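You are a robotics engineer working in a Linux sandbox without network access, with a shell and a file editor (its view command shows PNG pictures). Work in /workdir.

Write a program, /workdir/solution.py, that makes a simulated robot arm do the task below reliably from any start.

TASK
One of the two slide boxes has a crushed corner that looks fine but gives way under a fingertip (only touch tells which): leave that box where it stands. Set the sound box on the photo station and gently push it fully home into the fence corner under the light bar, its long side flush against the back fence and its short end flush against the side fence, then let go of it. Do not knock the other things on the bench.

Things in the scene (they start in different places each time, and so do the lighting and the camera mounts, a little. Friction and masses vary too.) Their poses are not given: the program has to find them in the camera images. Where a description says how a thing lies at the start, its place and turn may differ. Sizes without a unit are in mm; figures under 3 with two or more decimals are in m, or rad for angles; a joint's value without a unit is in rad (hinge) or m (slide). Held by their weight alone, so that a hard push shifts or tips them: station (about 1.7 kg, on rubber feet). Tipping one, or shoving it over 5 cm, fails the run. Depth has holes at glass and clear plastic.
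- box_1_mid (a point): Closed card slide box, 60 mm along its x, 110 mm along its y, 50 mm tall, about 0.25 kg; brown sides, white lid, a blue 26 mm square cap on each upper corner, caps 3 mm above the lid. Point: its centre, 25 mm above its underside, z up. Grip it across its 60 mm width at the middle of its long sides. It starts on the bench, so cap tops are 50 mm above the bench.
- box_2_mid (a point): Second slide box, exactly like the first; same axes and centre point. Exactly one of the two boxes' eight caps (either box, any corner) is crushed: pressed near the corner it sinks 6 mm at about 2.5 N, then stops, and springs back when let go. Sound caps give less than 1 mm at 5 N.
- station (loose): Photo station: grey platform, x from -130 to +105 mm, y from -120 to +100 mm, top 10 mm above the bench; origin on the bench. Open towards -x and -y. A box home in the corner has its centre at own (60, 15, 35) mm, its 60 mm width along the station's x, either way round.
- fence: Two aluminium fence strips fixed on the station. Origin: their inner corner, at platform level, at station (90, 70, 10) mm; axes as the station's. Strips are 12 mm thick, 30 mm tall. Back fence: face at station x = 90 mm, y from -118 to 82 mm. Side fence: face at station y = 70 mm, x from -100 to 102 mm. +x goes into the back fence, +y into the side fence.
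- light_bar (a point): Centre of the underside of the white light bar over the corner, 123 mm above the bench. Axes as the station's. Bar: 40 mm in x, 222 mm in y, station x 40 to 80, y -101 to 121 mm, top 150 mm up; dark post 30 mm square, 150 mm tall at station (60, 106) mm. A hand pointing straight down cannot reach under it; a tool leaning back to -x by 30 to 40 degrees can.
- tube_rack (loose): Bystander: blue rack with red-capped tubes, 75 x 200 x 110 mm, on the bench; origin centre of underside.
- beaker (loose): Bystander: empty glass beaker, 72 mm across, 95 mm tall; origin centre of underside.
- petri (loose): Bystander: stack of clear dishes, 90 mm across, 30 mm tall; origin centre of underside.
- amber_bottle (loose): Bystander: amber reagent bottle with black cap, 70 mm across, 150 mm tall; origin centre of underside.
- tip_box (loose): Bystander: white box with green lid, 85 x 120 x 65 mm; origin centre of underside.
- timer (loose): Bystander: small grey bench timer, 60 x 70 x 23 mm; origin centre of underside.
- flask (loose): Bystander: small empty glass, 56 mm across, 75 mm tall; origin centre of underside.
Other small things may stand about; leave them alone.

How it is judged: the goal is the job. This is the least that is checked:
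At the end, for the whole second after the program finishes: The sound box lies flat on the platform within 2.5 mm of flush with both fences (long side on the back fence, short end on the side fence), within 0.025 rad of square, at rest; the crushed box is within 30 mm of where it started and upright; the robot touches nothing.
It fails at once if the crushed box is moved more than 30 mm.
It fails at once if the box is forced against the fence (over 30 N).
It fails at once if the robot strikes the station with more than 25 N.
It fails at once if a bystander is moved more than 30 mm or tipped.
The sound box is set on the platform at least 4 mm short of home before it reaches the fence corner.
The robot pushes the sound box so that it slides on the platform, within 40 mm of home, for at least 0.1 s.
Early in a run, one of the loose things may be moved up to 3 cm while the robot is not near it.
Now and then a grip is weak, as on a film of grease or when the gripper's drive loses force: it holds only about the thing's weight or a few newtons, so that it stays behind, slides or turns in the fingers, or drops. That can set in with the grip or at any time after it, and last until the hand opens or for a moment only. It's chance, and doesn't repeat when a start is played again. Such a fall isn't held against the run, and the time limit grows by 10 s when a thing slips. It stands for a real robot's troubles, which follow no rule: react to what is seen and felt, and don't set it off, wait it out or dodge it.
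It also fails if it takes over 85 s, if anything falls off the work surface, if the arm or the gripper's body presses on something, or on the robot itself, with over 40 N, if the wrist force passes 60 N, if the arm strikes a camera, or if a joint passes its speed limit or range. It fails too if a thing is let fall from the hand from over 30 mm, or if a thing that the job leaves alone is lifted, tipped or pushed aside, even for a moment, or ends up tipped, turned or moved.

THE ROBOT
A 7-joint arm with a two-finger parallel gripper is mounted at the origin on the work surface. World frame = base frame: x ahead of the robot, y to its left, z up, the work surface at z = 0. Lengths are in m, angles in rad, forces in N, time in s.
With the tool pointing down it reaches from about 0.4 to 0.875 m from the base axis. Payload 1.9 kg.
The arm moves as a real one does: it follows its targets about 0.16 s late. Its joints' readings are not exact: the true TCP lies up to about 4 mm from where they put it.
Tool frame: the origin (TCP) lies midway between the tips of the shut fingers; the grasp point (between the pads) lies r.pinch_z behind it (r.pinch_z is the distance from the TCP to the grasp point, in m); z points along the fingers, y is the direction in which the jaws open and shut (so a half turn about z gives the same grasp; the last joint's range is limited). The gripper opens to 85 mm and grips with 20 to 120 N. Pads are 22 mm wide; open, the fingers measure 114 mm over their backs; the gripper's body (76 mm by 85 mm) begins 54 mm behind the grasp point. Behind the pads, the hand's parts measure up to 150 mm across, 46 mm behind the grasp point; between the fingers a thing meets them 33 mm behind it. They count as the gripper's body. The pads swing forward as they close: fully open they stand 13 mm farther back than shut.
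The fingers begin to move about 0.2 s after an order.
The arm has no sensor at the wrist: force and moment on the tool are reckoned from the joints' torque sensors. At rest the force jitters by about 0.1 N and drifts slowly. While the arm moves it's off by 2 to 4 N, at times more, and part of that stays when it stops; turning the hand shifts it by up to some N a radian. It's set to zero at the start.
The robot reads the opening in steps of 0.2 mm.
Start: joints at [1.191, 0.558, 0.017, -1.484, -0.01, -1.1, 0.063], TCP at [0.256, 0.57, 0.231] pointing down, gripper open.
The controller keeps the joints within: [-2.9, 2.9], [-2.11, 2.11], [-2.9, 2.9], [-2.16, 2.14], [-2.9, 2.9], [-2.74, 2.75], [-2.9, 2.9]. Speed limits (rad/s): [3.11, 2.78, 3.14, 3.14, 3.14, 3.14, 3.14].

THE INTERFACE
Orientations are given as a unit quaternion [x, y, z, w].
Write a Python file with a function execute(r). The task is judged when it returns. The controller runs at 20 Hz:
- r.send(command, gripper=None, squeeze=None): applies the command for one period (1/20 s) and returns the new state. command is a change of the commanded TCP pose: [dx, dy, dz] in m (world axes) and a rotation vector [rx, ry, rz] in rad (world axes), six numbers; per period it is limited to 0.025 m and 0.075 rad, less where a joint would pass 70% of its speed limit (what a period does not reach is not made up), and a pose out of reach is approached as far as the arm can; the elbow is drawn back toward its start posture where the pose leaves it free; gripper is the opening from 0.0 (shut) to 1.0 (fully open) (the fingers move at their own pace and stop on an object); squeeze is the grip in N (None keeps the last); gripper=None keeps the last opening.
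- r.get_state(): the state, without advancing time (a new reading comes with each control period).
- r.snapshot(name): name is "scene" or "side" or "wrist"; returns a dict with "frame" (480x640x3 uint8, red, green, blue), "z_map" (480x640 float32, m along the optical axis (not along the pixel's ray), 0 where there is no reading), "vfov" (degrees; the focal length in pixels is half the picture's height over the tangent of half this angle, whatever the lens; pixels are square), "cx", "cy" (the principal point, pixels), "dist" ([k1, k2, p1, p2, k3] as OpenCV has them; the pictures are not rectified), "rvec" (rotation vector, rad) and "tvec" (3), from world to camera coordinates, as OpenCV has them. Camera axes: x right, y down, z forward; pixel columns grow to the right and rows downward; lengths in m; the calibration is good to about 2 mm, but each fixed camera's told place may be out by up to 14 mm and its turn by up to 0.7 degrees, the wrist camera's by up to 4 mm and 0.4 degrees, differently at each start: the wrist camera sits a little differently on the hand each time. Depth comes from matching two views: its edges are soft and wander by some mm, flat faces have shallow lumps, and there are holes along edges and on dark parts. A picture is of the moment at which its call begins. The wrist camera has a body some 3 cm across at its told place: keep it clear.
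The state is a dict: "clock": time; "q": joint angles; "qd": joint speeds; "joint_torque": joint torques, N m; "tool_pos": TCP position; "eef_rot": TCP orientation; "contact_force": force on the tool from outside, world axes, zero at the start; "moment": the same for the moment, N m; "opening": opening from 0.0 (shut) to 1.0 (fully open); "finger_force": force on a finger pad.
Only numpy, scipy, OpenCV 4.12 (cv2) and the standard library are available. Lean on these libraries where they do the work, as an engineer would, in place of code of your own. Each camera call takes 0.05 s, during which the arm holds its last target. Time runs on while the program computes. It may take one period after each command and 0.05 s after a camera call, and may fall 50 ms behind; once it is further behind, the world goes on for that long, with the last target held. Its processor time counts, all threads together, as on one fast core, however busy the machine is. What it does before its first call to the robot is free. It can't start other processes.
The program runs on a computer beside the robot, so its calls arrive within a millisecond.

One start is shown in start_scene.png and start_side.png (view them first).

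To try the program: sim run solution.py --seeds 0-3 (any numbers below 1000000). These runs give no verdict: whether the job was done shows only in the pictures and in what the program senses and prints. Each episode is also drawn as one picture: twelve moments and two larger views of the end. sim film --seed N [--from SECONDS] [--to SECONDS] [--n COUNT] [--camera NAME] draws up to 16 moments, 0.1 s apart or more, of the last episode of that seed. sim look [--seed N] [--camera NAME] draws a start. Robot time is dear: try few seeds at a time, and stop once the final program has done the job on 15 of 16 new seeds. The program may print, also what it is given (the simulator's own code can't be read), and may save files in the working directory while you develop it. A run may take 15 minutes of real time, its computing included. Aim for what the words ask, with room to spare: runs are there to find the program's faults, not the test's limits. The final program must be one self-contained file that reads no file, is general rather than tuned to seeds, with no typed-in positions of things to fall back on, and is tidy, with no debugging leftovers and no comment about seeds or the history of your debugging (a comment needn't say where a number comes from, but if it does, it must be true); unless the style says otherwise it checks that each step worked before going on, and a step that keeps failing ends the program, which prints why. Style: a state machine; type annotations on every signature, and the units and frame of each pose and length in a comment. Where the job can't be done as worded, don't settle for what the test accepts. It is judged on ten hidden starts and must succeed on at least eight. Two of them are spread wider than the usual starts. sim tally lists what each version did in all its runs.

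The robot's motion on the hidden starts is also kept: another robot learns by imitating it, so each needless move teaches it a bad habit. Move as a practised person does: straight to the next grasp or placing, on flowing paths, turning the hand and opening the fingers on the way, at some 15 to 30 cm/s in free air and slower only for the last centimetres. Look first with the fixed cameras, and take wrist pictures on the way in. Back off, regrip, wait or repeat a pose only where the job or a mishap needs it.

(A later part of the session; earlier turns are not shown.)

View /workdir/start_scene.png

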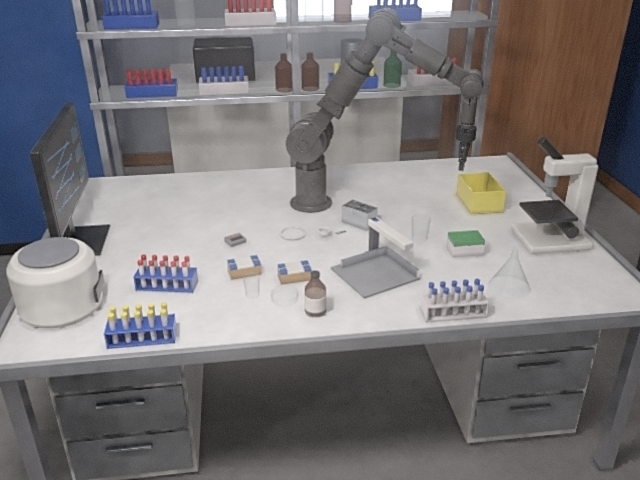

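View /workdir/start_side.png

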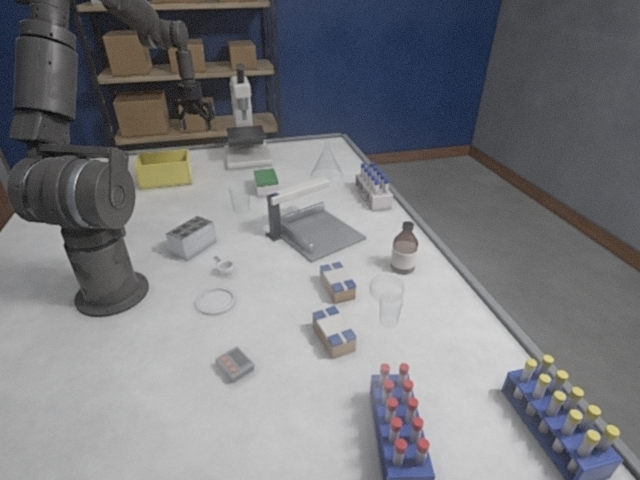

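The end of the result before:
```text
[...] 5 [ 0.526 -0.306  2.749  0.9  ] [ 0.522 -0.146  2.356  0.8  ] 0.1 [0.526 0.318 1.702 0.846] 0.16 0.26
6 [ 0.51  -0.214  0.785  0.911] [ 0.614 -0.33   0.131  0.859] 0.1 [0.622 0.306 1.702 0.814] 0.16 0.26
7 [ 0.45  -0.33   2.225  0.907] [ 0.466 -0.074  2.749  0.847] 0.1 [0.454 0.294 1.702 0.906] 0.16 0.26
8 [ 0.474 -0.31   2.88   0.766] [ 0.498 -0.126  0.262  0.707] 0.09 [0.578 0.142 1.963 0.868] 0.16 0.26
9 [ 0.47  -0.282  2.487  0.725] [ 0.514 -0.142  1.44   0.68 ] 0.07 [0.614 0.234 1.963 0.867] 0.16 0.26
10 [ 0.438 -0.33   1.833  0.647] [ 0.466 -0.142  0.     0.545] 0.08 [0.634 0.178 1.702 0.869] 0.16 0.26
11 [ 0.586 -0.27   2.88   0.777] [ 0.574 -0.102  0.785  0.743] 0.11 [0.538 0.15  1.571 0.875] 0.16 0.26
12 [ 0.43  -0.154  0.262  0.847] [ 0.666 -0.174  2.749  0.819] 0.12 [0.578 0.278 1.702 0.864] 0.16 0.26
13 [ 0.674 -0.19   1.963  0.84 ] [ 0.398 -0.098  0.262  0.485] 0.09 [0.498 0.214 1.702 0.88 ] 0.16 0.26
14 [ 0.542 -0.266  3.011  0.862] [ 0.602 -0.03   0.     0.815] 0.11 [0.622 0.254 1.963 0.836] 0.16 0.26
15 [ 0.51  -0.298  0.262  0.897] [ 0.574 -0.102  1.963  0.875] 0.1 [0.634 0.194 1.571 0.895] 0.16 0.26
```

```bash
cd /workdir; cat per.py > ex.py; cat >> ex.py <<'E'
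import pickle
def down(yaw,lean=0): return Rotation.from_euler('z',yaw)*Rotation.from_euler('y',-lean)*Rotation.from_euler('x',np.pi)
def execute(r):
    s=r.snapshot('side');p,c=cloud(s);B=boxes(p,c);S=station(p)
    st=r.get_state();G={'p':st['tool_pos'].copy(),'R':Rotation.from_quat(st['eef_rot'])};log=[];snaps=[]
    def step(p,R,tag,g=None,sq=None):
        st=r.send(np.r_[p-G['p'],(R*G['R'].inv()).as_rotvec()],gripper=g,squeeze=sq);G['p']=np.array(p);G['R']=R;log.append((tag,G['p'],st));return st
    def snap(tag): snaps.append((tag,r.get_state(),r.snapshot('wrist')));return snaps[-1][2]
    def move(p,R,T,tag,g=None,every=0,sq=None):
        p0,R0=G['p'],G['R'];rv=(R*R0.inv()).as_rotvec();n=int(T*20)
        for i in range(1,n+1):
            u=i/n;u=u*u*(3-2*u);step(p0+(np.array(p)-p0)*u,Rotation.from_rotvec(rv*u)*R0,tag,g,sq)
            if every and i%every==0:snap(tag)
    def hold(T,tag,g=None,sq=None):move(G['p'],G['R'],T,tag,g,0,sq)
    b=B[0];yaw=(b[2]+np.pi)%np.pi-np.pi/2
    move([S[0]-.04,S[1],.22],down(0.3),2,'fly',0.,8)
    move([b[0],b[1],.2],down(yaw),2,'fly2',0.,10)
    move([b[0],b[1],.11],down(yaw),1,'fly3',0.,10);hold(.5,'h')
    w=snap('above');p,c=cloud(w,2);m=(np.hypot(*(p[:,:2]-b[:2]).T)<.085)&(p[:,2]>.04)&(p[:,2]<.06)&(blue(c)>.1)
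    (cx,cy),(a,bb),ang=cv2.minAreaRect(p[m,:2]*1000);ang=np.radians(ang)+(0 if a>bb else np.pi/2);yaw=yaw+((ang-yaw+np.pi/2)%np.pi-np.pi/2)
    print(b,cx,cy,a,bb,yaw);C=np.array([cx,cy])/1000;ex=np.array([np.cos(yaw),np.sin(yaw)]);ey=np.array([-ex[1],ex[0]])
    for k,(i,j,v) in enumerate(((1,1,.01),(1,-1,.01),(-1,-1,.015),(-1,1,.02))):
        q=C+ex*.046*i+ey*.02*j
        move([*q,.062],down(yaw),1,f'to{k}');hold(.3,f'h{k}');f0=np.mean([l[2]['contact_force'][2] for l in log[-3:]]);snap(f'cap{k}')
        while G['p'][2]>.032:
            st=step(G['p']-[0,0,v/20],G['R'],f'p{k}')
            if st['contact_force'][2]-f0>4.5:break
        hold(.4,f'e{k}');snap(f'press{k}')
        move([*q,.062],down(yaw),.4,f'up{k}')
    move([*C,.08],down(yaw),1,'open',1.);hold(.3,'h');snap('pregrasp');move([*C,.012],down(yaw),1,'desc');hold(1.2,'close',0.,40);snap('grasp')
    move([*C,.035],down(yaw),.6,'lift');hold(.4,'h');snap('lifted');move([*C,.013],down(yaw),.6,'down');hold(1,'rel',1.)
    pickle.dump((log,snaps,s),open('data/ex.pkl','wb'))
E
sim run ex.py --seeds 2; cat > t2.py <<'E'
import pickle,cv2,numpy as np
np.set_printoptions(precision=2,suppress=True,linewidth=200)
log,snaps,s=pickle.load(open('data/ex.pkl','rb'))
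for i,(t,p,st) in enumerate(log):
    if t[0] in 'pec' or t=='rel' or i%5==0: print(t,round(st['clock'],2),round(p[2]*1e3,1),round(st['tool_pos'][2]*1e3,2),(st['tool_pos']-p)*1e3,st['contact_force'],round(st['opening'],3),round(st['finger_force'],1))
ims=[]
for t,st,w in snaps:
    im=cv2.resize(w['frame'][...,::-1],(400,300),interpolation=cv2.INTER_AREA);cv2.putText(im,f'{len(ims)} {t}',(5,25),0,.8,(0,0,255),2);ims.append(im)
while len(ims)%5:ims.append(ims[0]*0)
cv2.imwrite('pics/w.png',np.vstack([np.hstack(ims[i:i+5]) for i in range(0,len(ims),5)]))
E
python3 t2.py
```

View /workdir/pics/w.png

```text
seed 2: stopped at 20.17 s: the force at the wrist passed 60 N (20.17 s, 0.58 s of it while the program computed)
  peaks (forces smoothed over 0.04 s; joint_speed as a share of its limit): {'wrist_N': 60.84, 'joint_speed': 0.24}
  printed:
    [ 0.474      -0.114       2.48709418  0.49462837] 465.0328674316406 -127.3005142211914 107.06668090820312 61.139198303222656 0.9647414233158369
seed 2 drawn, picture: /workdir/pics/film_17_2.png
1 run
Traceback (most recent call last):
  File "/workdir/t2.py", line 3, in <module>
    log,snaps,s=pickle.load(open('data/ex.pkl','rb'))
                            ~~~~^^^^^^^^^^^^^^^^^^^^
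FileNotFoundError: [Errno 2] No such file or directory: 'data/ex.pkl'
```

```text
The path /workdir/pics/w.png does not exist. Please provide a valid path.
```

View /workdir/pics/film_17_2.png

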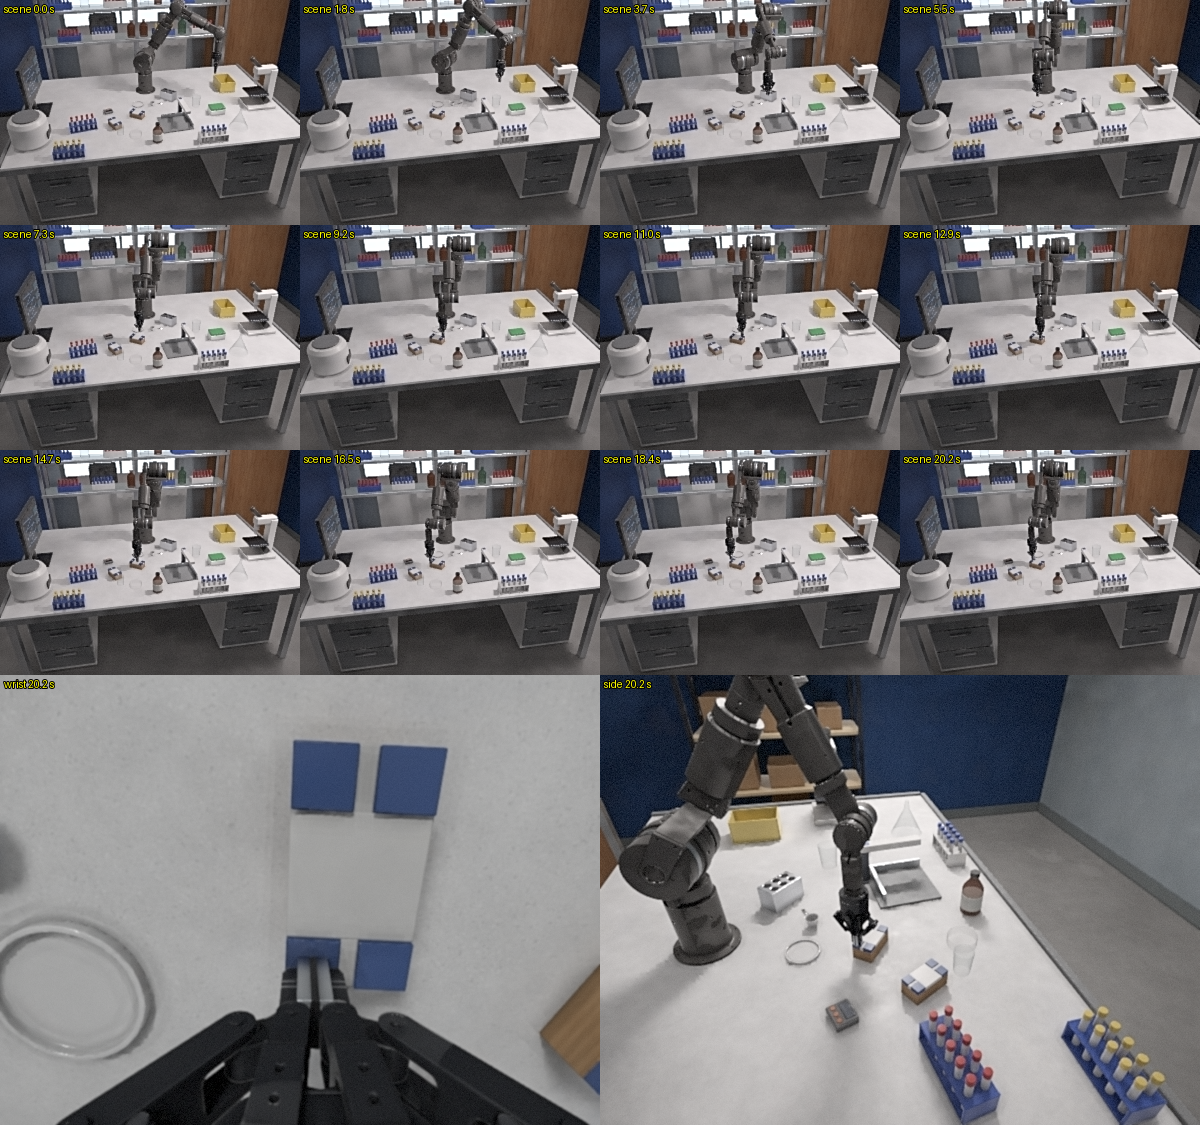

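```bash
cd /workdir; python3 - <<'E'
s=open('ex.py').read()
s=s.replace("((1,1,.01),(1,-1,.01),(-1,-1,.015),(-1,1,.02))","((1,1,.004),(1,-1,.006),(-1,-1,.008),(-1,1,.01))").replace(".062",".058")
s=s.replace("hold(.4,f'e{k}');","step(np.r_[G['p'][:2],st['tool_pos'][2]+.003],G['R'],f'e{k}');hold(.4,f'e{k}');")
s=s.replace("move([*q,.058],down(yaw),.4,f'up{k}')","move([*q,.058],down(yaw),.4,f'up{k}');pickle.dump((log,snaps,s),open('data/ex.pkl','wb'))")
open('ex.py','w').write(s)
E
sim run ex.py --seeds 2; python3 t2.py
```

View /workdir/pics/w.png

```text
seed 2: ran (30.72 s, 0.57 s of it while the program computed)
  peaks (forces smoothed over 0.04 s; joint_speed as a share of its limit): {'wrist_N': 31.96, 'joint_speed': 0.24}
  printed:
    [ 0.474      -0.114       2.48709418  0.49462837] 464.9906005859375 -127.72036743164062 107.51622772216797 60.479248046875 0.9616926364999143
seed 2 drawn, picture: /workdir/pics/film_18_2.png
1 run
fly 0.68 231.3 231.26 [-0.62  0.74  0.01] [ 0.06 -1.04 -0.72] 1.001 0.0
fly 0.93 230.6 233.33 [-15.14  21.97   2.74] [-1.09  0.1  -0.88] 0.857 0.0
fly 1.23 229.2 231.14 [-23.07  30.87   1.96] [-0.82  1.73  2.27] 0.33 0.0
fly 1.48 227.3 229.06 [-33.1   43.41   1.76] [-1.43 -1.21 -2.07] 0.0 0.0
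fly 1.77 225.2 227.32 [-35.86  46.75   2.11] [-1.25 -0.13  0.12] 0.0 0.0
fly 2.08 223.2 227.18 [-29.91  34.53   4.  ] [-1.15 -1.45 -0.91] 0.0 0.0
fly 2.33 221.5 223.48 [-32.62  35.39   2.03] [-1.92 -1.06  1.56] 0.0 0.0
fly 2.62 220.3 221.54 [-20.81  19.02   1.23] [ 0.33 -3.34 -0.12] 0.0 0.0
fly2 2.92 220.0 220.92 [-2.94 -1.23  0.95] [-1.12 -1.45 -2.12] 0.0 0.0
fly2 3.17 218.8 219.25 [ 5.82 14.22  0.47] [ 0.47 -1.86  0.41] 0.0 0.0
fly2 3.48 216.3 217.96 [ 7.75 18.28  1.66] [-0.84 -2.29  0.93] 0.0 0.0
fly2 3.73 213.0 215.23 [12.71 31.1   2.27] [-1.   -1.39 -0.5 ] 0.0 0.0
fly2 4.03 209.3 211.84 [10.88 24.96  2.59] [-0.36 -3.24 -1.71] 0.0 0.0
fly2 4.28 205.6 208.43 [13.71 32.4   2.8 ] [ 1.04 -1.66  1.11] 0.0 0.0
fly2 4.58 202.6 204.83 [ 8.96 19.33  2.24] [-0.2  -0.18  1.49] 0.0 0.0
fly2 4.83 200.6 202.43 [ 7.98 17.06  1.87] [-0.23  0.2  -0.55] 0.0 0.0
fly3 5.12 199.3 200.58 [1.93 2.13 1.24] [ 0.32 -1.36 -0.83] 0.0 0.0
fly3 5.38 180.6 196.74 [ 1.52  0.32 16.18] [-1.92 -0.41  2.07] 0.0 0.0
fly3 5.67 148.3 163.42 [ 0.03 -1.37 15.15] [ 0.56 -2.59  0.92] 0.0 0.0
fly3 5.92 119.4 136.49 [ 0.35 -0.28 17.13] [-1.62 -0.95  0.97] 0.0 0.0
h 6.22 110.0 111.83 [-0.38  0.13  1.83] [ 1.14 -1.41  0.49] 0.0 0.0
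h 6.47 110.0 110.46 [0.36 0.18 0.46] [ 1.02 -2.76 -0.45] 0.0 0.0
to0 6.78 109.6 110.4 [0.45 0.11 0.78] [ 1.15 -2.79 -0.23] 0.0 0.0
to0 7.03 98.8 106.42 [-0.12 -6.9   7.65] [-0.04 -2.54  1.18] 0.0 0.0
to0 7.28 80.1 91.92 [ -0.7  -10.21  11.81] [-1.42 -2.17  1.26] 0.0 0.0
to0 7.53 63.4 73.07 [-0.23 -6.72  9.66] [-0.35 -2.21  0.88] 0.0 0.0
h0 7.78 58.0 60.2 [-0.2  -1.33  2.2 ] [-0.63 -0.15 -0.98] 0.0 0.0
h0 8.03 58.0 58.28 [0.34 0.52 0.28] [ 0.05 -2.23 -0.12] 0.0 0.0
p0 8.12 57.8 58.28 [0.44 0.83 0.48] [-0.15 -1.68  0.59] 0.0 0.0
p0 8.18 57.6 58.27 [0.48 0.97 0.67] [-0.27 -1.86  0.16] 0.0 0.0
p0 8.22 57.4 58.15 [0.49 1.11 0.75] [-0.37 -1.99  0.02] 0.0 0.0
p0 8.28 57.2 57.88 [0.46 1.22 0.68] [-0.57 -1.83  0.33] 0.0 0.0
p0 8.32 57.0 57.53 [0.39 1.39 0.53] [-0.14 -1.72 -0.27] 0.0 0.0
p0 8.38 56.8 57.23 [0.36 1.48 0.43] [-0.39 -1.72  0.11] 0.0 0.0
p0 8.43 56.6 56.95 [0.36 1.64 0.35] [ 0.65 -1.84  0.13] 0.0 0.0
p0 8.47 56.4 56.7 [0.37 1.75 0.3 ] [ 0.98 -1.9   0.22] 0.0 0.0
p0 8.53 56.2 56.48 [0.38 1.89 0.28] [ 0.56 -2.21 -0.11] 0.0 0.0
p0 8.57 56.0 56.26 [0.42 2.01 0.26] [ 0.31 -2.34 -0.46] 0.0 0.0
p0 8.62 55.8 56.08 [0.46 2.15 0.28] [ 0.19 -2.44  0.02] 0.0 0.0
p0 8.68 55.6 55.94 [0.41 1.86 0.34] [ 0.26 -1.96 -0.06] 0.0 0.0
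p0 8.72 55.4 55.83 [0.27 1.36 0.43] [ 0.19 -2.27 -0.79] 0.0 0.0
p0 8.78 55.2 55.7 [0.15 0.95 0.5 ] [ 0.57 -2.53 -1.08] 0.0 0.0
p0 8.82 55.0 55.55 [0.09 0.7  0.55] [ 1.07 -2.79 -0.58] 0.0 0.0
p0 8.88 54.8 55.37 [0.08 0.6  0.57] [ 1.33 -2.25 -0.29] 0.0 0.0
p0 8.93 54.6 55.17 [0.05 0.51 0.57] [ 1.56 -2.5  -0.7 ] 0.0 0.0
p0 8.97 54.4 54.97 [0.01 0.46 0.57] [ 1.7  -2.02 -0.82] 0.0 0.0
p0 9.03 54.2 54.78 [-0.    0.42  0.58] [ 1.18 -2.42 -0.58] 0.0 0.0
p0 9.07 54.0 54.58 [0.01 0.39 0.58] [ 0.98 -1.64 -0.44] 0.0 0.0
p0 9.12 53.8 54.39 [0.   0.32 0.59] [ 1.18 -2.12 -0.47] 0.0 0.0
p0 9.18 53.6 54.21 [-0.    0.32  0.61] [ 0.92 -2.51 -0.46] 0.0 0.0
p0 9.22 53.4 54.01 [-0.    0.27  0.61] [ 0.77 -2.7  -0.77] 0.0 0.0
p0 9.28 53.2 53.83 [0.01 0.26 0.63] [ 1.08 -2.58 -0.82] 0.0 0.0
p0 9.32 53.0 53.63 [0.01 0.26 0.63] [ 0.71 -2.61 -0.48] 0.0 0.0
p0 9.38 52.8 53.44 [0.03 0.22 0.64] [ 0.53 -2.07 -0.07] 0.0 0.0
p0 9.43 52.6 53.25 [0.04 0.23 0.65] [ 0.39 -2.48 -0.13] 0.0 0.0
p0 9.47 52.4 53.05 [0.04 0.22 0.65] [ 0.3 -2.6  0. ] 0.0 0.0
p0 9.53 52.2 52.85 [0.04 0.21 0.65] [-0.02 -3.12 -0.03] 0.0 0.0
p0 9.57 52.0 52.66 [0.07 0.21 0.66] [-0.53 -2.95  0.47] 0.0 0.0
p0 9.62 51.8 52.47 [0.08 0.2  0.67] [-0.43 -2.45  0.91] 0.0 0.0
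p0 9.68 51.6 52.25 [0.06 0.19 0.65] [-0.24 -2.25  0.91] 0.0 0.0
p0 9.72 51.4 52.06 [0.06 0.2  0.66] [ 0.09 -2.42  0.94] 0.0 0.0
p0 9.78 51.2 51.87 [0.09 0.2  0.67] [-0.28 -2.25  0.87] 0.0 0.0
p0 9.82 51.0 51.66 [0.11 0.2  0.66] [-0.47 -2.05  0.86] 0.0 0.0
p0 9.88 50.8 51.47 [0.13 0.21 0.67] [-0.36 -2.09  0.11] 0.0 0.0
p0 9.93 50.6 51.27 [0.14 0.2  0.67] [-0.62 -2.41 -0.17] 0.0 0.0
p0 9.97 50.4 51.08 [0.14 0.17 0.68] [-0.2  -2.74 -0.09] 0.0 0.0
p0 10.03 50.2 50.89 [0.15 0.18 0.69] [-0.5  -2.18  0.33] 0.0 0.0
p0 10.07 50.0 50.69 [0.15 0.17 0.69] [-0.33 -2.17 -0.28] 0.0 0.0
p0 10.12 49.8 50.49 [0.19 0.2  0.69] [-0.   -2.43 -0.36] 0.0 0.0
p0 10.18 49.6 50.29 [0.22 0.19 0.69] [-0.12 -2.28 -0.43] 0.0 0.0
p0 10.22 49.4 50.09 [0.22 0.19 0.69] [ 0.06 -2.49 -0.35] 0.0 0.0
p0 10.28 49.2 49.9 [0.21 0.2  0.7 ] [-0.07 -2.4  -0.83] 0.0 0.0
p0 10.32 49.0 49.7 [0.22 0.17 0.7 ] [ 0.23 -2.54 -0.77] 0.0 0.0
p0 10.38 48.8 49.52 [0.28 0.18 0.72] [-0.07 -2.58 -0.72] 0.0 0.0
p0 10.43 48.6 49.32 [0.31 0.18 0.72] [ 0.11 -2.63 -0.71] 0.0 0.0
p0 10.47 48.4 49.12 [0.3  0.18 0.72] [-0.28 -2.63 -1.09] 0.0 0.0
p0 10.53 48.2 48.94 [0.34 0.17 0.74] [-0.44 -2.63 -0.79] 0.0 0.0
p0 10.57 48.0 48.77 [0.36 0.17 0.77] [-1.01 -2.2   5.44] 0.0 3.1
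e0 10.62 51.8 48.73 [ 0.33  0.16 -3.04] [-0.44 -1.36 10.8 ] 0.0 5.8
e0 10.68 51.8 48.73 [ 0.31  0.17 -3.03] [ 0.53 -1.04  8.69] 0.0 4.7
e0 10.72 51.8 48.77 [ 0.32  0.16 -3.  ] [ 1.6  -1.19  5.69] 0.0 3.2
e0 10.78 51.8 48.77 [ 0.27  0.16 -2.99] [ 1.93 -1.74  3.36] 0.0 2.0
e0 10.82 51.8 48.8 [ 0.26  0.15 -2.97] [ 1.28 -1.8   1.74] 0.0 1.3
e0 10.88 51.8 48.8 [ 0.1   0.15 -2.97] [ 0.78 -2.98 -0.49] 0.0 0.4
e0 10.93 51.8 48.83 [-0.62  0.09 -2.94] [ 0.74 -3.77 -1.21] 0.0 0.1
e0 10.97 51.8 48.98 [-1.12  0.02 -2.79] [ 0.88 -3.65 -1.06] 0.0 0.0
e0 11.03 51.8 49.32 [-1.18 -0.04 -2.45] [ 0.69 -4.29 -0.96] 0.0 0.0
up0 11.12 52.0 50.31 [-1.01  0.   -1.72] [ 0.86 -2.87 -0.27] 0.0 0.0
up0 11.38 57.0 53.12 [-1.71  0.46 -3.9 ] [-0.17 -2.97  0.01] 0.0 0.0
to1 11.62 58.0 57.04 [-4.44  1.97 -0.96] [-0.28 -1.42 -1.39] 0.0 0.0
to1 11.88 58.0 60.45 [-5.18  7.39  2.45] [-0.05 -1.01  0.91] 0.0 0.0
to1 12.12 58.0 59.25 [-7.61  4.13  1.25] [-0.64 -0.2  -2.2 ] 0.0 0.0
to1 12.38 58.0 58.12 [-4.8   2.92  0.12] [ 0.17 -0.94  0.48] 0.0 0.0
h1 12.62 58.0 58.02 [-0.42  0.23  0.02] [-0.96 -1.81 -0.58] 0.0 0.0
p1 12.88 57.7 58.15 [0.13 0.27 0.45] [-1.3  -2.22 -0.09] 0.0 0.0
p1 12.93 57.4 58.15 [0.16 0.26 0.75] [-1.2  -2.39 -0.08] 0.0 0.0
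p1 12.97 57.1 58.16 [0.17 0.25 1.06] [-1.26 -2.24 -0.14] 0.0 0.0
p1 13.03 56.8 58.01 [0.08 0.27 1.21] [-0.91 -2.14 -0.32] 0.0 0.0
p1 13.07 56.5 57.7 [-0.03  0.31  1.2 ] [-0.47 -2.39 -0.39] 0.0 0.0
p1 13.12 56.2 57.32 [-0.2   0.32  1.12] [-0.94 -2.69 -0.06] 0.0 0.0
p1 13.18 55.9 56.97 [-0.32  0.36  1.07] [-1.14 -2.62  0.47] 0.0 0.0
p1 13.22 55.6 56.65 [-0.48  0.38  1.05] [-1.4  -2.41  0.16] 0.0 0.0
p1 13.28 55.3 56.37 [-0.61  0.38  1.07] [-1.18 -2.1   0.42] 0.0 0.0
p1 13.32 55.0 56.09 [-0.58  0.41  1.09] [-1.11 -2.37  0.57] 0.0 0.0
p1 13.38 54.7 55.84 [-0.09  0.3   1.14] [-0.77 -2.76  0.55] 0.0 0.0
p1 13.43 54.4 55.61 [0.21 0.24 1.21] [-1.37 -3.26  0.24] 0.0 0.0
p1 13.47 54.1 55.36 [0.41 0.17 1.26] [-1.72 -2.75  0.4 ] 0.0 0.0
p1 13.53 53.8 55.1 [0.65 0.15 1.3 ] [-1.8  -2.46  0.71] 0.0 0.0
p1 13.57 53.5 54.83 [0.81 0.09 1.33] [-1.72 -2.34  0.44] 0.0 0.0
p1 13.62 53.2 54.55 [0.94 0.06 1.35] [-0.77 -1.8   0.05] 0.0 0.0
p1 13.68 52.9 54.28 [1.12 0.05 1.38] [ 0.02 -1.66  0.17] 0.0 0.0
p1 13.72 52.6 54.02 [1.26 0.02 1.42] [-0.57 -1.63 -0.55] 0.0 0.0
p1 13.78 52.3 53.75 [ 1.36 -0.02  1.45] [ 0.15 -1.62 -0.61] 0.0 0.0
p1 13.82 52.0 53.47 [ 1.48 -0.01  1.47] [ 0.61 -2.05 -0.62] 0.0 0.0
p1 13.88 51.7 53.21 [ 1.61 -0.06  1.51] [ 0.54 -1.83 -0.54] 0.0 0.0
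p1 13.93 51.4 52.93 [ 1.68 -0.07  1.53] [ 0.87 -1.96 -0.76] 0.0 0.0
p1 13.97 51.1 52.66 [ 1.8  -0.09  1.56] [ 0.53 -1.54 -1.01] 0.0 0.0
p1 14.03 50.8 52.38 [ 1.9  -0.11  1.58] [-0.07 -1.83 -1.03] 0.0 0.0
p1 14.07 50.5 52.09 [ 1.96 -0.16  1.59] [ 0.18 -1.5  -1.03] 0.0 0.0
p1 14.12 50.2 51.83 [ 2.05 -0.15  1.63] [ 0.39 -1.15 -1.03] 0.0 0.0
p1 14.18 49.9 51.57 [ 2.19 -0.16  1.67] [ 1.32 -1.39 -0.74] 0.0 0.0
p1 14.22 49.6 51.29 [ 2.26 -0.22  1.69] [ 1.01 -1.02 -0.78] 0.0 0.0
p1 14.28 49.3 51.02 [ 2.33 -0.21  1.72] [ 0.82 -1.38 -1.33] 0.0 0.0
p1 14.32 49.0 50.74 [ 2.43 -0.2   1.74] [ 0.9  -0.47 -0.71] 0.0 0.0
p1 14.38 48.7 50.44 [ 2.46 -0.22  1.74] [ 1.64 -1.25 -0.08] 0.0 0.0
p1 14.43 48.4 49.9 [ 1.68 -0.14  1.5 ] [ 1.08 -0.76 -0.68] 0.0 0.0
p1 14.47 48.1 49.41 [ 1.   -0.07  1.31] [ 1.01 -1.1  -0.76] 0.0 0.0
p1 14.53 47.8 48.98 [ 0.68 -0.04  1.18] [ 1.   -0.94 -0.56] 0.0 0.0
p1 14.57 47.5 48.69 [ 0.61 -0.03  1.19] [0.74 0.25 7.21] 0.0 3.8
e1 14.62 51.7 48.63 [ 0.63 -0.07 -3.06] [ 0.78  1.19 14.64] 0.0 7.3
e1 14.68 51.7 48.64 [ 0.65 -0.06 -3.05] [ 0.68  1.1  14.01] 0.0 7.0
e1 14.72 51.7 48.63 [ 0.64 -0.08 -3.06] [ 0.76  0.99 14.11] 0.0 7.1
e1 14.78 51.7 48.6 [ 0.61 -0.05 -3.09] [ 0.69  1.07 14.18] 0.0 7.1
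e1 14.82 51.7 48.61 [ 0.61 -0.06 -3.07] [ 0.66  1.03 14.15] 0.0 7.1
e1 14.88 51.7 48.62 [ 0.63 -0.03 -3.07] [ 0.68  1.09 14.12] 0.0 7.1
e1 14.93 51.7 48.63 [ 0.64 -0.05 -3.06] [ 0.66  1.08 14.09] 0.0 7.1
e1 14.97 51.7 48.62 [ 0.64 -0.05 -3.07] [ 0.68  1.02 14.15] 0.0 7.1
e1 15.03 51.7 48.63 [ 0.64 -0.05 -3.06] [ 0.62  1.13 14.11] 0.0 7.1
up1 15.22 53.7 48.61 [ 0.56 -0.03 -5.07] [ 2.01  0.67 13.35] 0.0 6.8
up1 15.47 58.0 52.64 [-1.47  0.64 -5.36] [0.22 0.1  2.38] 0.0 0.0
to2 15.72 58.0 57.65 [ 7.31 10.77 -0.35] [-0.55 -1.11 -0.49] 0.0 0.0
to2 15.97 58.0 58.05 [11.86 17.49  0.05] [ 0.7  -0.68  1.18] 0.0 0.0
to2 16.23 58.0 58.24 [10.98 15.35  0.24] [ 0.98 -2.75 -0.55] 0.0 0.0
to2 16.48 58.0 58.23 [3.91 5.32 0.23] [ 1.78 -1.14  0.16] 0.0 0.0
h2 16.73 58.0 58.11 [0.31 0.26 0.11] [ 0.07 -0.72 -0.46] 0.0 0.0
p2 16.88 57.6 58.1 [0.31 0.23 0.5 ] [-0.19 -1.07 -0.46] 0.0 0.0
p2 16.93 57.2 58.08 [0.35 0.2  0.88] [-0.41 -1.2  -0.16] 0.0 0.0
p2 16.98 56.8 58.1 [0.48 0.18 1.3 ] [ 0.08 -1.19 -0.7 ] 0.0 0.0
p2 17.02 56.4 58.08 [0.65 0.12 1.68] [ 0.07 -1.06 -1.5 ] 0.0 0.0
p2 17.07 56.0 58.09 [0.86 0.04 2.09] [-0.02 -1.34 -0.9 ] 0.0 0.0
p2 17.12 55.6 58.08 [ 1.07 -0.06  2.48] [-0.31 -1.05 -1.19] 0.0 0.0
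p2 17.18 55.2 58.09 [ 1.31 -0.17  2.89] [-0.74 -1.22 -1.36] 0.0 0.0
p2 17.23 54.8 58.09 [ 1.58 -0.27  3.29] [-0.74 -0.88 -1.42] 0.0 0.0
p2 17.27 54.4 58.01 [ 1.8  -0.36  3.61] [-0.33 -1.05 -1.28] 0.0 0.0
p2 17.32 54.0 57.57 [ 1.82 -0.4   3.57] [-0.89 -0.79 -0.81] 0.0 0.0
p2 17.38 53.6 56.86 [ 1.76 -0.4   3.26] [-1.   -1.02 -0.75] 0.0 0.0
p2 17.43 53.2 56.0 [ 1.56 -0.42  2.8 ] [-0.25 -1.16 -1.67] 0.0 0.0
p2 17.48 52.8 55.13 [ 1.43 -0.15  2.33] [ 0.82 -1.72 -2.33] 0.0 0.0
p2 17.52 52.4 54.16 [0.71 0.3  1.76] [ 0.36 -1.11 -1.41] 0.0 0.0
p2 17.57 52.0 53.4 [0.12 0.41 1.4 ] [ 0.07 -1.46 -1.1 ] 0.0 0.0
p2 17.62 51.6 52.92 [-0.18  0.04  1.32] [ 0.97 -1.98 -0.87] 0.0 0.0
p2 17.68 51.2 52.49 [-0.34 -0.26  1.29] [ 0.53 -1.58 -0.73] 0.0 0.0
p2 17.73 50.8 52.09 [-0.35 -0.41  1.29] [ 0.25 -1.61 -0.48] 0.0 0.0
p2 17.77 50.4 51.69 [-0.34 -0.46  1.29] [ 0.02 -1.26  0.05] 0.0 0.0
p2 17.82 50.0 51.3 [-0.3  -0.48  1.3 ] [-0.12 -1.07 -0.01] 0.0 0.0
p2 17.88 49.6 50.91 [-0.25 -0.52  1.31] [-0.35 -1.3  -0.18] 0.0 0.0
p2 17.93 49.2 50.52 [-0.22 -0.56  1.32] [-0.32 -1.28 -0.29] 0.0 0.0
p2 17.98 48.8 50.12 [-0.2  -0.6   1.32] [-0.21 -1.26  0.18] 0.0 0.0
p2 18.02 48.4 49.73 [-0.17 -0.67  1.33] [ 0.31 -1.76  0.23] 0.0 0.0
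p2 18.07 48.0 49.33 [-0.12 -0.7   1.33] [ 0.15 -1.41  0.79] 0.0 0.0
p2 18.12 47.6 48.95 [-0.1  -0.74  1.35] [ 0.07 -0.98  0.7 ] 0.0 0.0
p2 18.18 47.2 48.57 [-0.05 -0.79  1.37] [ 0.39 -0.55  1.75] 0.0 0.3
p2 18.23 46.8 48.17 [-0.06 -0.77  1.37] [ 0.14 -0.09  2.49] 0.0 0.3
p2 18.27 46.4 47.79 [-0.02 -0.75  1.39] [-0.07 -0.56  2.81] -0.0 0.4
p2 18.32 46.0 47.45 [ 0.14 -0.69  1.45] [-0.58 -0.45  2.78] 0.0 0.5
p2 18.38 45.6 47.09 [ 0.32 -0.56  1.49] [-0.72 -0.09  3.  ] 0.0 0.5
p2 18.43 45.2 46.69 [ 0.4  -0.4   1.49] [-1.24 -0.82  2.9 ] 0.0 0.6
p2 18.48 44.8 46.3 [ 0.51 -0.3   1.5 ] [-1.53 -1.    2.85] 0.0 0.6
p2 18.52 44.4 45.87 [ 0.52 -0.22  1.47] [ 0.43 -1.28  2.61] 0.0 0.7
p2 18.57 44.0 45.35 [ 0.33 -0.06  1.35] [ 0.36 -0.86  2.22] 0.0 0.8
p2 18.62 43.6 44.92 [0.12 0.1  1.32] [-0.05 -1.32  2.36] 0.0 0.8
p2 18.68 43.2 44.51 [0.09 0.14 1.31] [ 0.47 -2.73  2.79] 0.0 0.9
p2 18.73 42.8 44.1 [0.07 0.18 1.3 ] [ 0.07 -2.55  2.73] 0.0 1.0
p2 18.77 42.4 43.7 [0.09 0.22 1.3 ] [-0.49 -1.68  2.29] 0.0 1.0
p2 18.82 42.0 43.3 [0.08 0.21 1.3 ] [-0.26 -1.9   2.97] 0.0 1.1
p2 18.88 41.6 42.89 [0.08 0.22 1.29] [-0.17 -1.68  3.1 ] 0.0 1.1
p2 18.93 41.2 42.54 [0.11 0.22 1.34] [-0.83 -1.15  8.62] 0.0 3.9
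e2 18.98 45.5 42.31 [ 0.1   0.19 -3.23] [-1.08 -0.28 14.43] 0.0 6.9
e2 19.02 45.5 42.31 [ 0.03  0.14 -3.23] [ 0.6   1.44 13.49] 0.0 6.4
e2 19.07 45.5 42.36 [ 0.02  0.18 -3.18] [ 1.17  1.08 12.45] 0.0 6.0
e2 19.12 45.5 42.39 [ 0.03  0.19 -3.15] [ 1.36  0.87 11.87] 0.0 5.7
e2 19.18 45.5 42.43 [ 0.05  0.18 -3.11] [ 1.63  1.18 11.06] 0.0 5.4
e2 19.23 45.5 42.43 [ 0.01  0.17 -3.11] [ 2.09  1.06 10.78] 0.0 5.2
e2 19.27 45.5 42.44 [ 0.01  0.19 -3.1 ] [ 2.25  0.99 10.41] 0.0 5.0
e2 19.32 45.5 42.45 [ 0.    0.16 -3.09] [ 2.59  1.22 10.18] 0.0 4.9
e2 19.38 45.5 42.46 [ 0.    0.19 -3.08] [2.77 0.99 9.76] 0.0 4.8
up2 19.57 49.5 42.54 [-0.08  0.18 -6.94] [3.06 0.39 8.18] 0.0 4.0
up2 19.82 58.0 50.48 [-3.71  1.36 -7.52] [ 0.79 -0.82 -1.16] 0.0 0.0
to3 20.07 58.0 57.02 [ 1.92 -1.81 -0.98] [-0.48 -1.18 -2.9 ] 0.0 0.0
to3 20.32 58.0 58.97 [10.28 -5.52  0.97] [ 0.23 -1.92 -0.95] 0.0 0.0
to3 20.57 58.0 58.43 [ 7.65 -4.62  0.43] [ 0.08 -2.22 -1.37] 0.0 0.0
to3 20.82 58.0 58.26 [ 2.98 -1.58  0.26] [-0.35 -2.2  -0.2 ] 0.0 0.0
h3 21.07 58.0 58.08 [0.39 0.1  0.08] [ 0.48  0.05 -0.8 ] 0.0 0.0
p3 21.23 57.5 58.05 [0.19 0.1  0.55] [ 0.17 -0.26 -0.58] 0.0 0.0
p3 21.27 57.0 58.03 [0.23 0.11 1.03] [ 0.23 -0.07 -0.64] 0.0 0.0
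p3 21.32 56.5 58.02 [0.35 0.1  1.52] [ 0.5   0.02 -0.83] 0.0 0.0
p3 21.38 56.0 57.99 [0.47 0.07 1.99] [ 0.6  -0.12 -0.99] 0.0 0.0
p3 21.43 55.5 57.95 [0.67 0.01 2.45] [ 0.73  0.1  -1.07] 0.0 0.0
p3 21.48 55.0 57.89 [ 0.85 -0.02  2.89] [ 0.48 -0.32 -0.51] 0.0 0.0
p3 21.52 54.5 57.85 [ 1.07 -0.05  3.35] [ 0.15 -0.32 -0.4 ] 0.0 0.0
p3 21.57 54.0 57.77 [ 1.28 -0.13  3.77] [ 0.23 -0.57 -0.35] 0.0 0.0
p3 21.62 53.5 57.33 [ 1.3  -0.13  3.83] [ 0.7  -0.92 -0.02] 0.0 0.0
p3 21.68 53.0 56.59 [ 1.17 -0.12  3.59] [ 0.63 -0.68  0.62] 0.0 0.0
p3 21.73 52.5 55.65 [ 0.88 -0.1   3.15] [-0.13 -1.31  0.79] 0.0 0.0
p3 21.77 52.0 54.72 [ 0.66 -0.02  2.72] [ 0.   -1.23  0.36] 0.0 0.0
p3 21.82 51.5 53.84 [0.43 0.03 2.34] [ 0.67 -1.68  0.1 ] 0.0 0.0
p3 21.88 51.0 53.09 [0.25 0.02 2.09] [ 0.51 -2.66 -0.18] 0.0 0.0
p3 21.93 50.5 52.42 [0.17 0.06 1.92] [ 0.87 -2.74  0.25] 0.0 0.0
p3 21.98 50.0 51.86 [0.15 0.02 1.86] [ 0.8  -3.37  0.07] 0.0 0.0
p3 22.02 49.5 51.35 [0.11 0.02 1.85] [ 0.91 -3.77 -0.02] 0.0 0.0
p3 22.07 49.0 50.82 [0.09 0.   1.82] [ 1.53 -3.5  -0.58] 0.0 0.0
p3 22.12 48.5 50.32 [0.07 0.01 1.82] [ 1.55 -2.4   0.34] 0.0 0.0
p3 22.18 48.0 49.82 [ 0.04 -0.02  1.82] [ 0.84 -1.82  0.49] 0.0 0.0
p3 22.23 47.5 49.31 [ 0.01 -0.01  1.81] [ 1.08 -1.33  0.48] 0.0 0.0
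p3 22.27 47.0 48.82 [ 0.02 -0.02  1.82] [ 0.54 -0.78  8.22] 0.0 3.8
e3 22.32 51.8 48.64 [-0.05 -0.05 -3.18] [-1.36  0.43 32.35] 0.0 15.9
e3 22.38 51.8 48.67 [-0.01 -0.08 -3.15] [-1.18  0.3  31.39] 0.0 15.3
e3 22.43 51.8 48.66 [-0.02 -0.07 -3.16] [-1.27  0.13 31.06] 0.0 15.2
e3 22.48 51.8 48.65 [-0.03 -0.06 -3.17] [-1.3   0.   31.15] 0.0 15.2
e3 22.52 51.8 48.71 [-0.05 -0.02 -3.11] [ 0.5  -1.09 21.08] 0.0 10.3
e3 22.57 51.8 48.78 [-0.01 -0.02 -3.04] [ 1.44 -1.98 13.54] 0.0 6.6
e3 22.62 51.8 48.78 [-0.02 -0.   -3.04] [ 1.41 -2.   13.12] 0.0 6.4
e3 22.68 51.8 48.79 [-0.01 -0.   -3.04] [ 1.45 -2.04 13.13] 0.0 6.4
e3 22.73 51.8 48.78 [-0.08  0.02 -3.04] [ 2.75 -2.91 12.09] 0.0 5.8
up3 22.93 53.8 48.81 [-0.07  0.01 -4.97] [ 3.28 -3.18 10.61] 0.0 5.1
up3 23.18 58.0 53.09 [-2.38  1.08 -4.91] [-0.7  -1.65  0.2 ] 0.0 0.0
open 23.43 61.4 57.59 [-8.51 -1.6  -3.85] [-1.82 -1.83  0.85] 0.07 0.0
open 23.68 69.0 63.68 [-10.    -4.39  -5.32] [-1.2  -1.29  0.17] 0.506 0.0
open 23.93 76.6 71.92 [-8.71 -4.69 -4.64] [ 0.04 -0.42 -0.07] 0.925 0.0
open 24.18 80.0 78.26 [-3.09 -1.62 -1.74] [ 0.6  -0.83  0.45] 1.001 0.0
h 24.43 80.0 79.92 [-0.09  0.1  -0.08] [ 0.23 -2.35  0.06] 1.001 0.0
desc 24.73 72.9 80.01 [-0.    0.01  7.09] [ 0.4  -2.39  0.13] 1.001 0.0
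desc 24.98 51.1 69.69 [ 5.26 -2.57 18.6 ] [-0.19 -2.51  0.94] 1.001 0.0
desc 25.23 26.7 42.11 [ 1.8  -0.17 15.42] [ 0.35 -1.15 -0.73] 1.001 0.0
desc 25.48 12.5 20.1 [ 0.23 -0.12  7.61] [-2.48 -0.64  1.44] 1.001 0.0
close 25.57 12.0 15.0 [-0.04 -0.02  3.  ] [-0.08 -1.61  1.53] 1.001 0.0
close 25.62 12.0 13.56 [-0.11 -0.    1.56] [-0.61 -1.99  1.05] 1.001 0.0
close 25.68 12.0 12.82 [-0.06  0.01  0.82] [-0.22 -2.37  0.87] 1.001 0.0
close 25.73 12.0 12.54 [ 0.08 -0.    0.54] [-0.67 -2.03  0.01] 1.001 0.0
close 25.77 12.0 12.5 [0.23 0.04 0.5 ] [-0.29 -2.13  0.91] 0.936 0.0
close 25.82 12.0 12.48 [0.33 0.05 0.48] [ 0.04 -2.05  0.83] 0.857 0.0
close 25.88 12.0 12.48 [0.35 0.08 0.48] [-0.29 -1.17  5.54] 0.776 2.6
close 25.93 12.0 12.53 [0.21 0.12 0.53] [-7.07  3.41 37.72] 0.698 35.1
close 25.98 12.0 12.6 [0.24 0.09 0.6 ] [-3.45 -0.   28.53] 0.698 40.9
close 26.02 12.0 12.57 [0.22 0.1  0.57] [-3.44  0.75 33.4 ] 0.698 41.3
close 26.07 12.0 12.6 [0.25 0.09 0.6 ] [-3.38  0.78 32.88] 0.698 41.3
close 26.12 12.0 12.59 [0.24 0.11 0.59] [-3.37  0.7  32.83] 0.698 41.3
close 26.18 12.0 12.59 [0.26 0.1  0.59] [-3.41  0.68 32.91] 0.698 41.3
close 26.23 12.0 12.58 [0.24 0.1  0.58] [-3.41  0.72 32.96] 0.698 41.3
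close 26.27 12.0 12.59 [0.22 0.1  0.59] [-3.41  0.73 32.92] 0.698 41.3
close 26.32 12.0 12.59 [0.25 0.1  0.59] [-3.49  0.74 32.86] 0.698 41.3
close 26.38 12.0 12.58 [0.26 0.13 0.58] [-3.46  0.68 32.9 ] 0.698 41.3
close 26.43 12.0 12.58 [0.22 0.1  0.58] [-3.49  0.68 32.84] 0.698 41.3
close 26.48 12.0 12.59 [0.24 0.09 0.59] [-3.4   0.64 32.81] 0.698 41.3
close 26.52 12.0 12.58 [0.24 0.09 0.58] [-3.43  0.65 32.8 ] 0.698 41.3
close 26.57 12.0 12.58 [0.25 0.11 0.58] [-3.4   0.62 32.82] 0.698 41.3
close 26.62 12.0 12.59 [0.24 0.1  0.59] [-3.46  0.54 32.83] 0.698 41.3
close 26.68 12.0 12.58 [0.25 0.11 0.58] [-3.49  0.53 32.82] 0.698 41.3
close 26.73 12.0 12.58 [0.24 0.1  0.58] [-3.58  0.46 32.78] 0.698 41.4
lift 27.02 20.7 12.68 [ 0.22  0.11 -7.98] [ 0.61 -3.37 12.92] 0.698 39.9
lift 27.27 33.3 22.55 [ -2.17   2.18 -10.75] [-1.31 -2.05 -3.82] 0.695 43.6
h 27.52 35.0 33.16 [-3.51  1.2  -1.84] [-0.43 -2.66 -3.61] 0.695 43.6
h 27.77 35.0 34.5 [-0.78  0.7  -0.5 ] [ 0.17 -1.05 -3.13] 0.695 43.6
down 28.07 26.7 34.69 [-0.28  0.5   7.97] [-0.66 -0.65 -2.86] 0.695 43.6
down 28.32 14.6 24.15 [ 2.1  -1.57  9.52] [-0.08 -0.93 -2.67] 0.695 43.6
rel 28.48 13.0 16.62 [ 2.9  -0.74  3.62] [ 1.9  -1.16 -3.94] 0.695 43.6
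rel 28.52 13.0 15.3 [ 3.16 -0.6   2.3 ] [ 0.55 -2.65 -3.51] 0.695 43.6
rel 28.57 13.0 14.61 [ 3.3  -0.75  1.61] [ 1.05 -2.5  -3.61] 0.695 43.6
rel 28.62 13.0 14.41 [ 3.52 -0.9   1.41] [ 0.98 -2.28 -3.05] 0.695 43.6
rel 28.68 13.0 14.24 [ 3.29 -0.79  1.24] [ 2.14 -2.78  1.28] 0.765 0.0
rel 28.73 13.0 13.98 [ 2.37 -0.7   0.98] [ 1.91 -3.06  0.46] 0.847 0.0
rel 28.77 13.0 13.77 [ 1.71 -0.57  0.77] [ 1.38 -2.34  0.92] 0.925 0.0
rel 28.82 13.0 13.62 [ 1.29 -0.46  0.62] [ 2.06 -2.36  1.61] 0.993 0.0
rel 28.88 13.0 13.53 [ 1.09 -0.35  0.53] [ 2.43 -1.87  1.69] 1.001 0.0
rel 28.93 13.0 13.46 [ 0.9  -0.26  0.46] [ 2.03 -1.54  1.23] 1.001 0.0
rel 28.98 13.0 13.39 [ 0.72 -0.18  0.39] [ 1.92 -1.61  1.08] 1.001 0.0
rel 29.02 13.0 13.37 [ 0.64 -0.09  0.37] [ 1.63 -1.9   0.89] 1.001 0.0
rel 29.07 13.0 13.33 [ 0.55 -0.06  0.33] [ 1.77 -1.99  0.84] 1.001 0.0
rel 29.12 13.0 13.3 [ 0.47 -0.01  0.3 ] [ 1.76 -2.28  0.86] 1.001 0.0
rel 29.18 13.0 13.3 [0.45 0.02 0.3 ] [ 1.74 -2.5   1.07] 1.001 0.0
rel 29.23 13.0 13.27 [0.38 0.03 0.27] [ 1.61 -2.73  1.03] 1.001 0.0
rel 29.27 13.0 13.26 [0.37 0.1  0.26] [ 1.5  -2.58  0.82] 1.001 0.0
rel 29.32 13.0 13.26 [0.31 0.09 0.26] [ 1.44 -2.52  0.92] 1.001 0.0
rel 29.38 13.0 13.27 [0.33 0.11 0.27] [ 1.31 -2.34  1.09] 1.001 0.0
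rel 29.43 13.0 13.25 [0.31 0.1  0.25] [ 1.29 -2.46  1.13] 1.001 0.0
```

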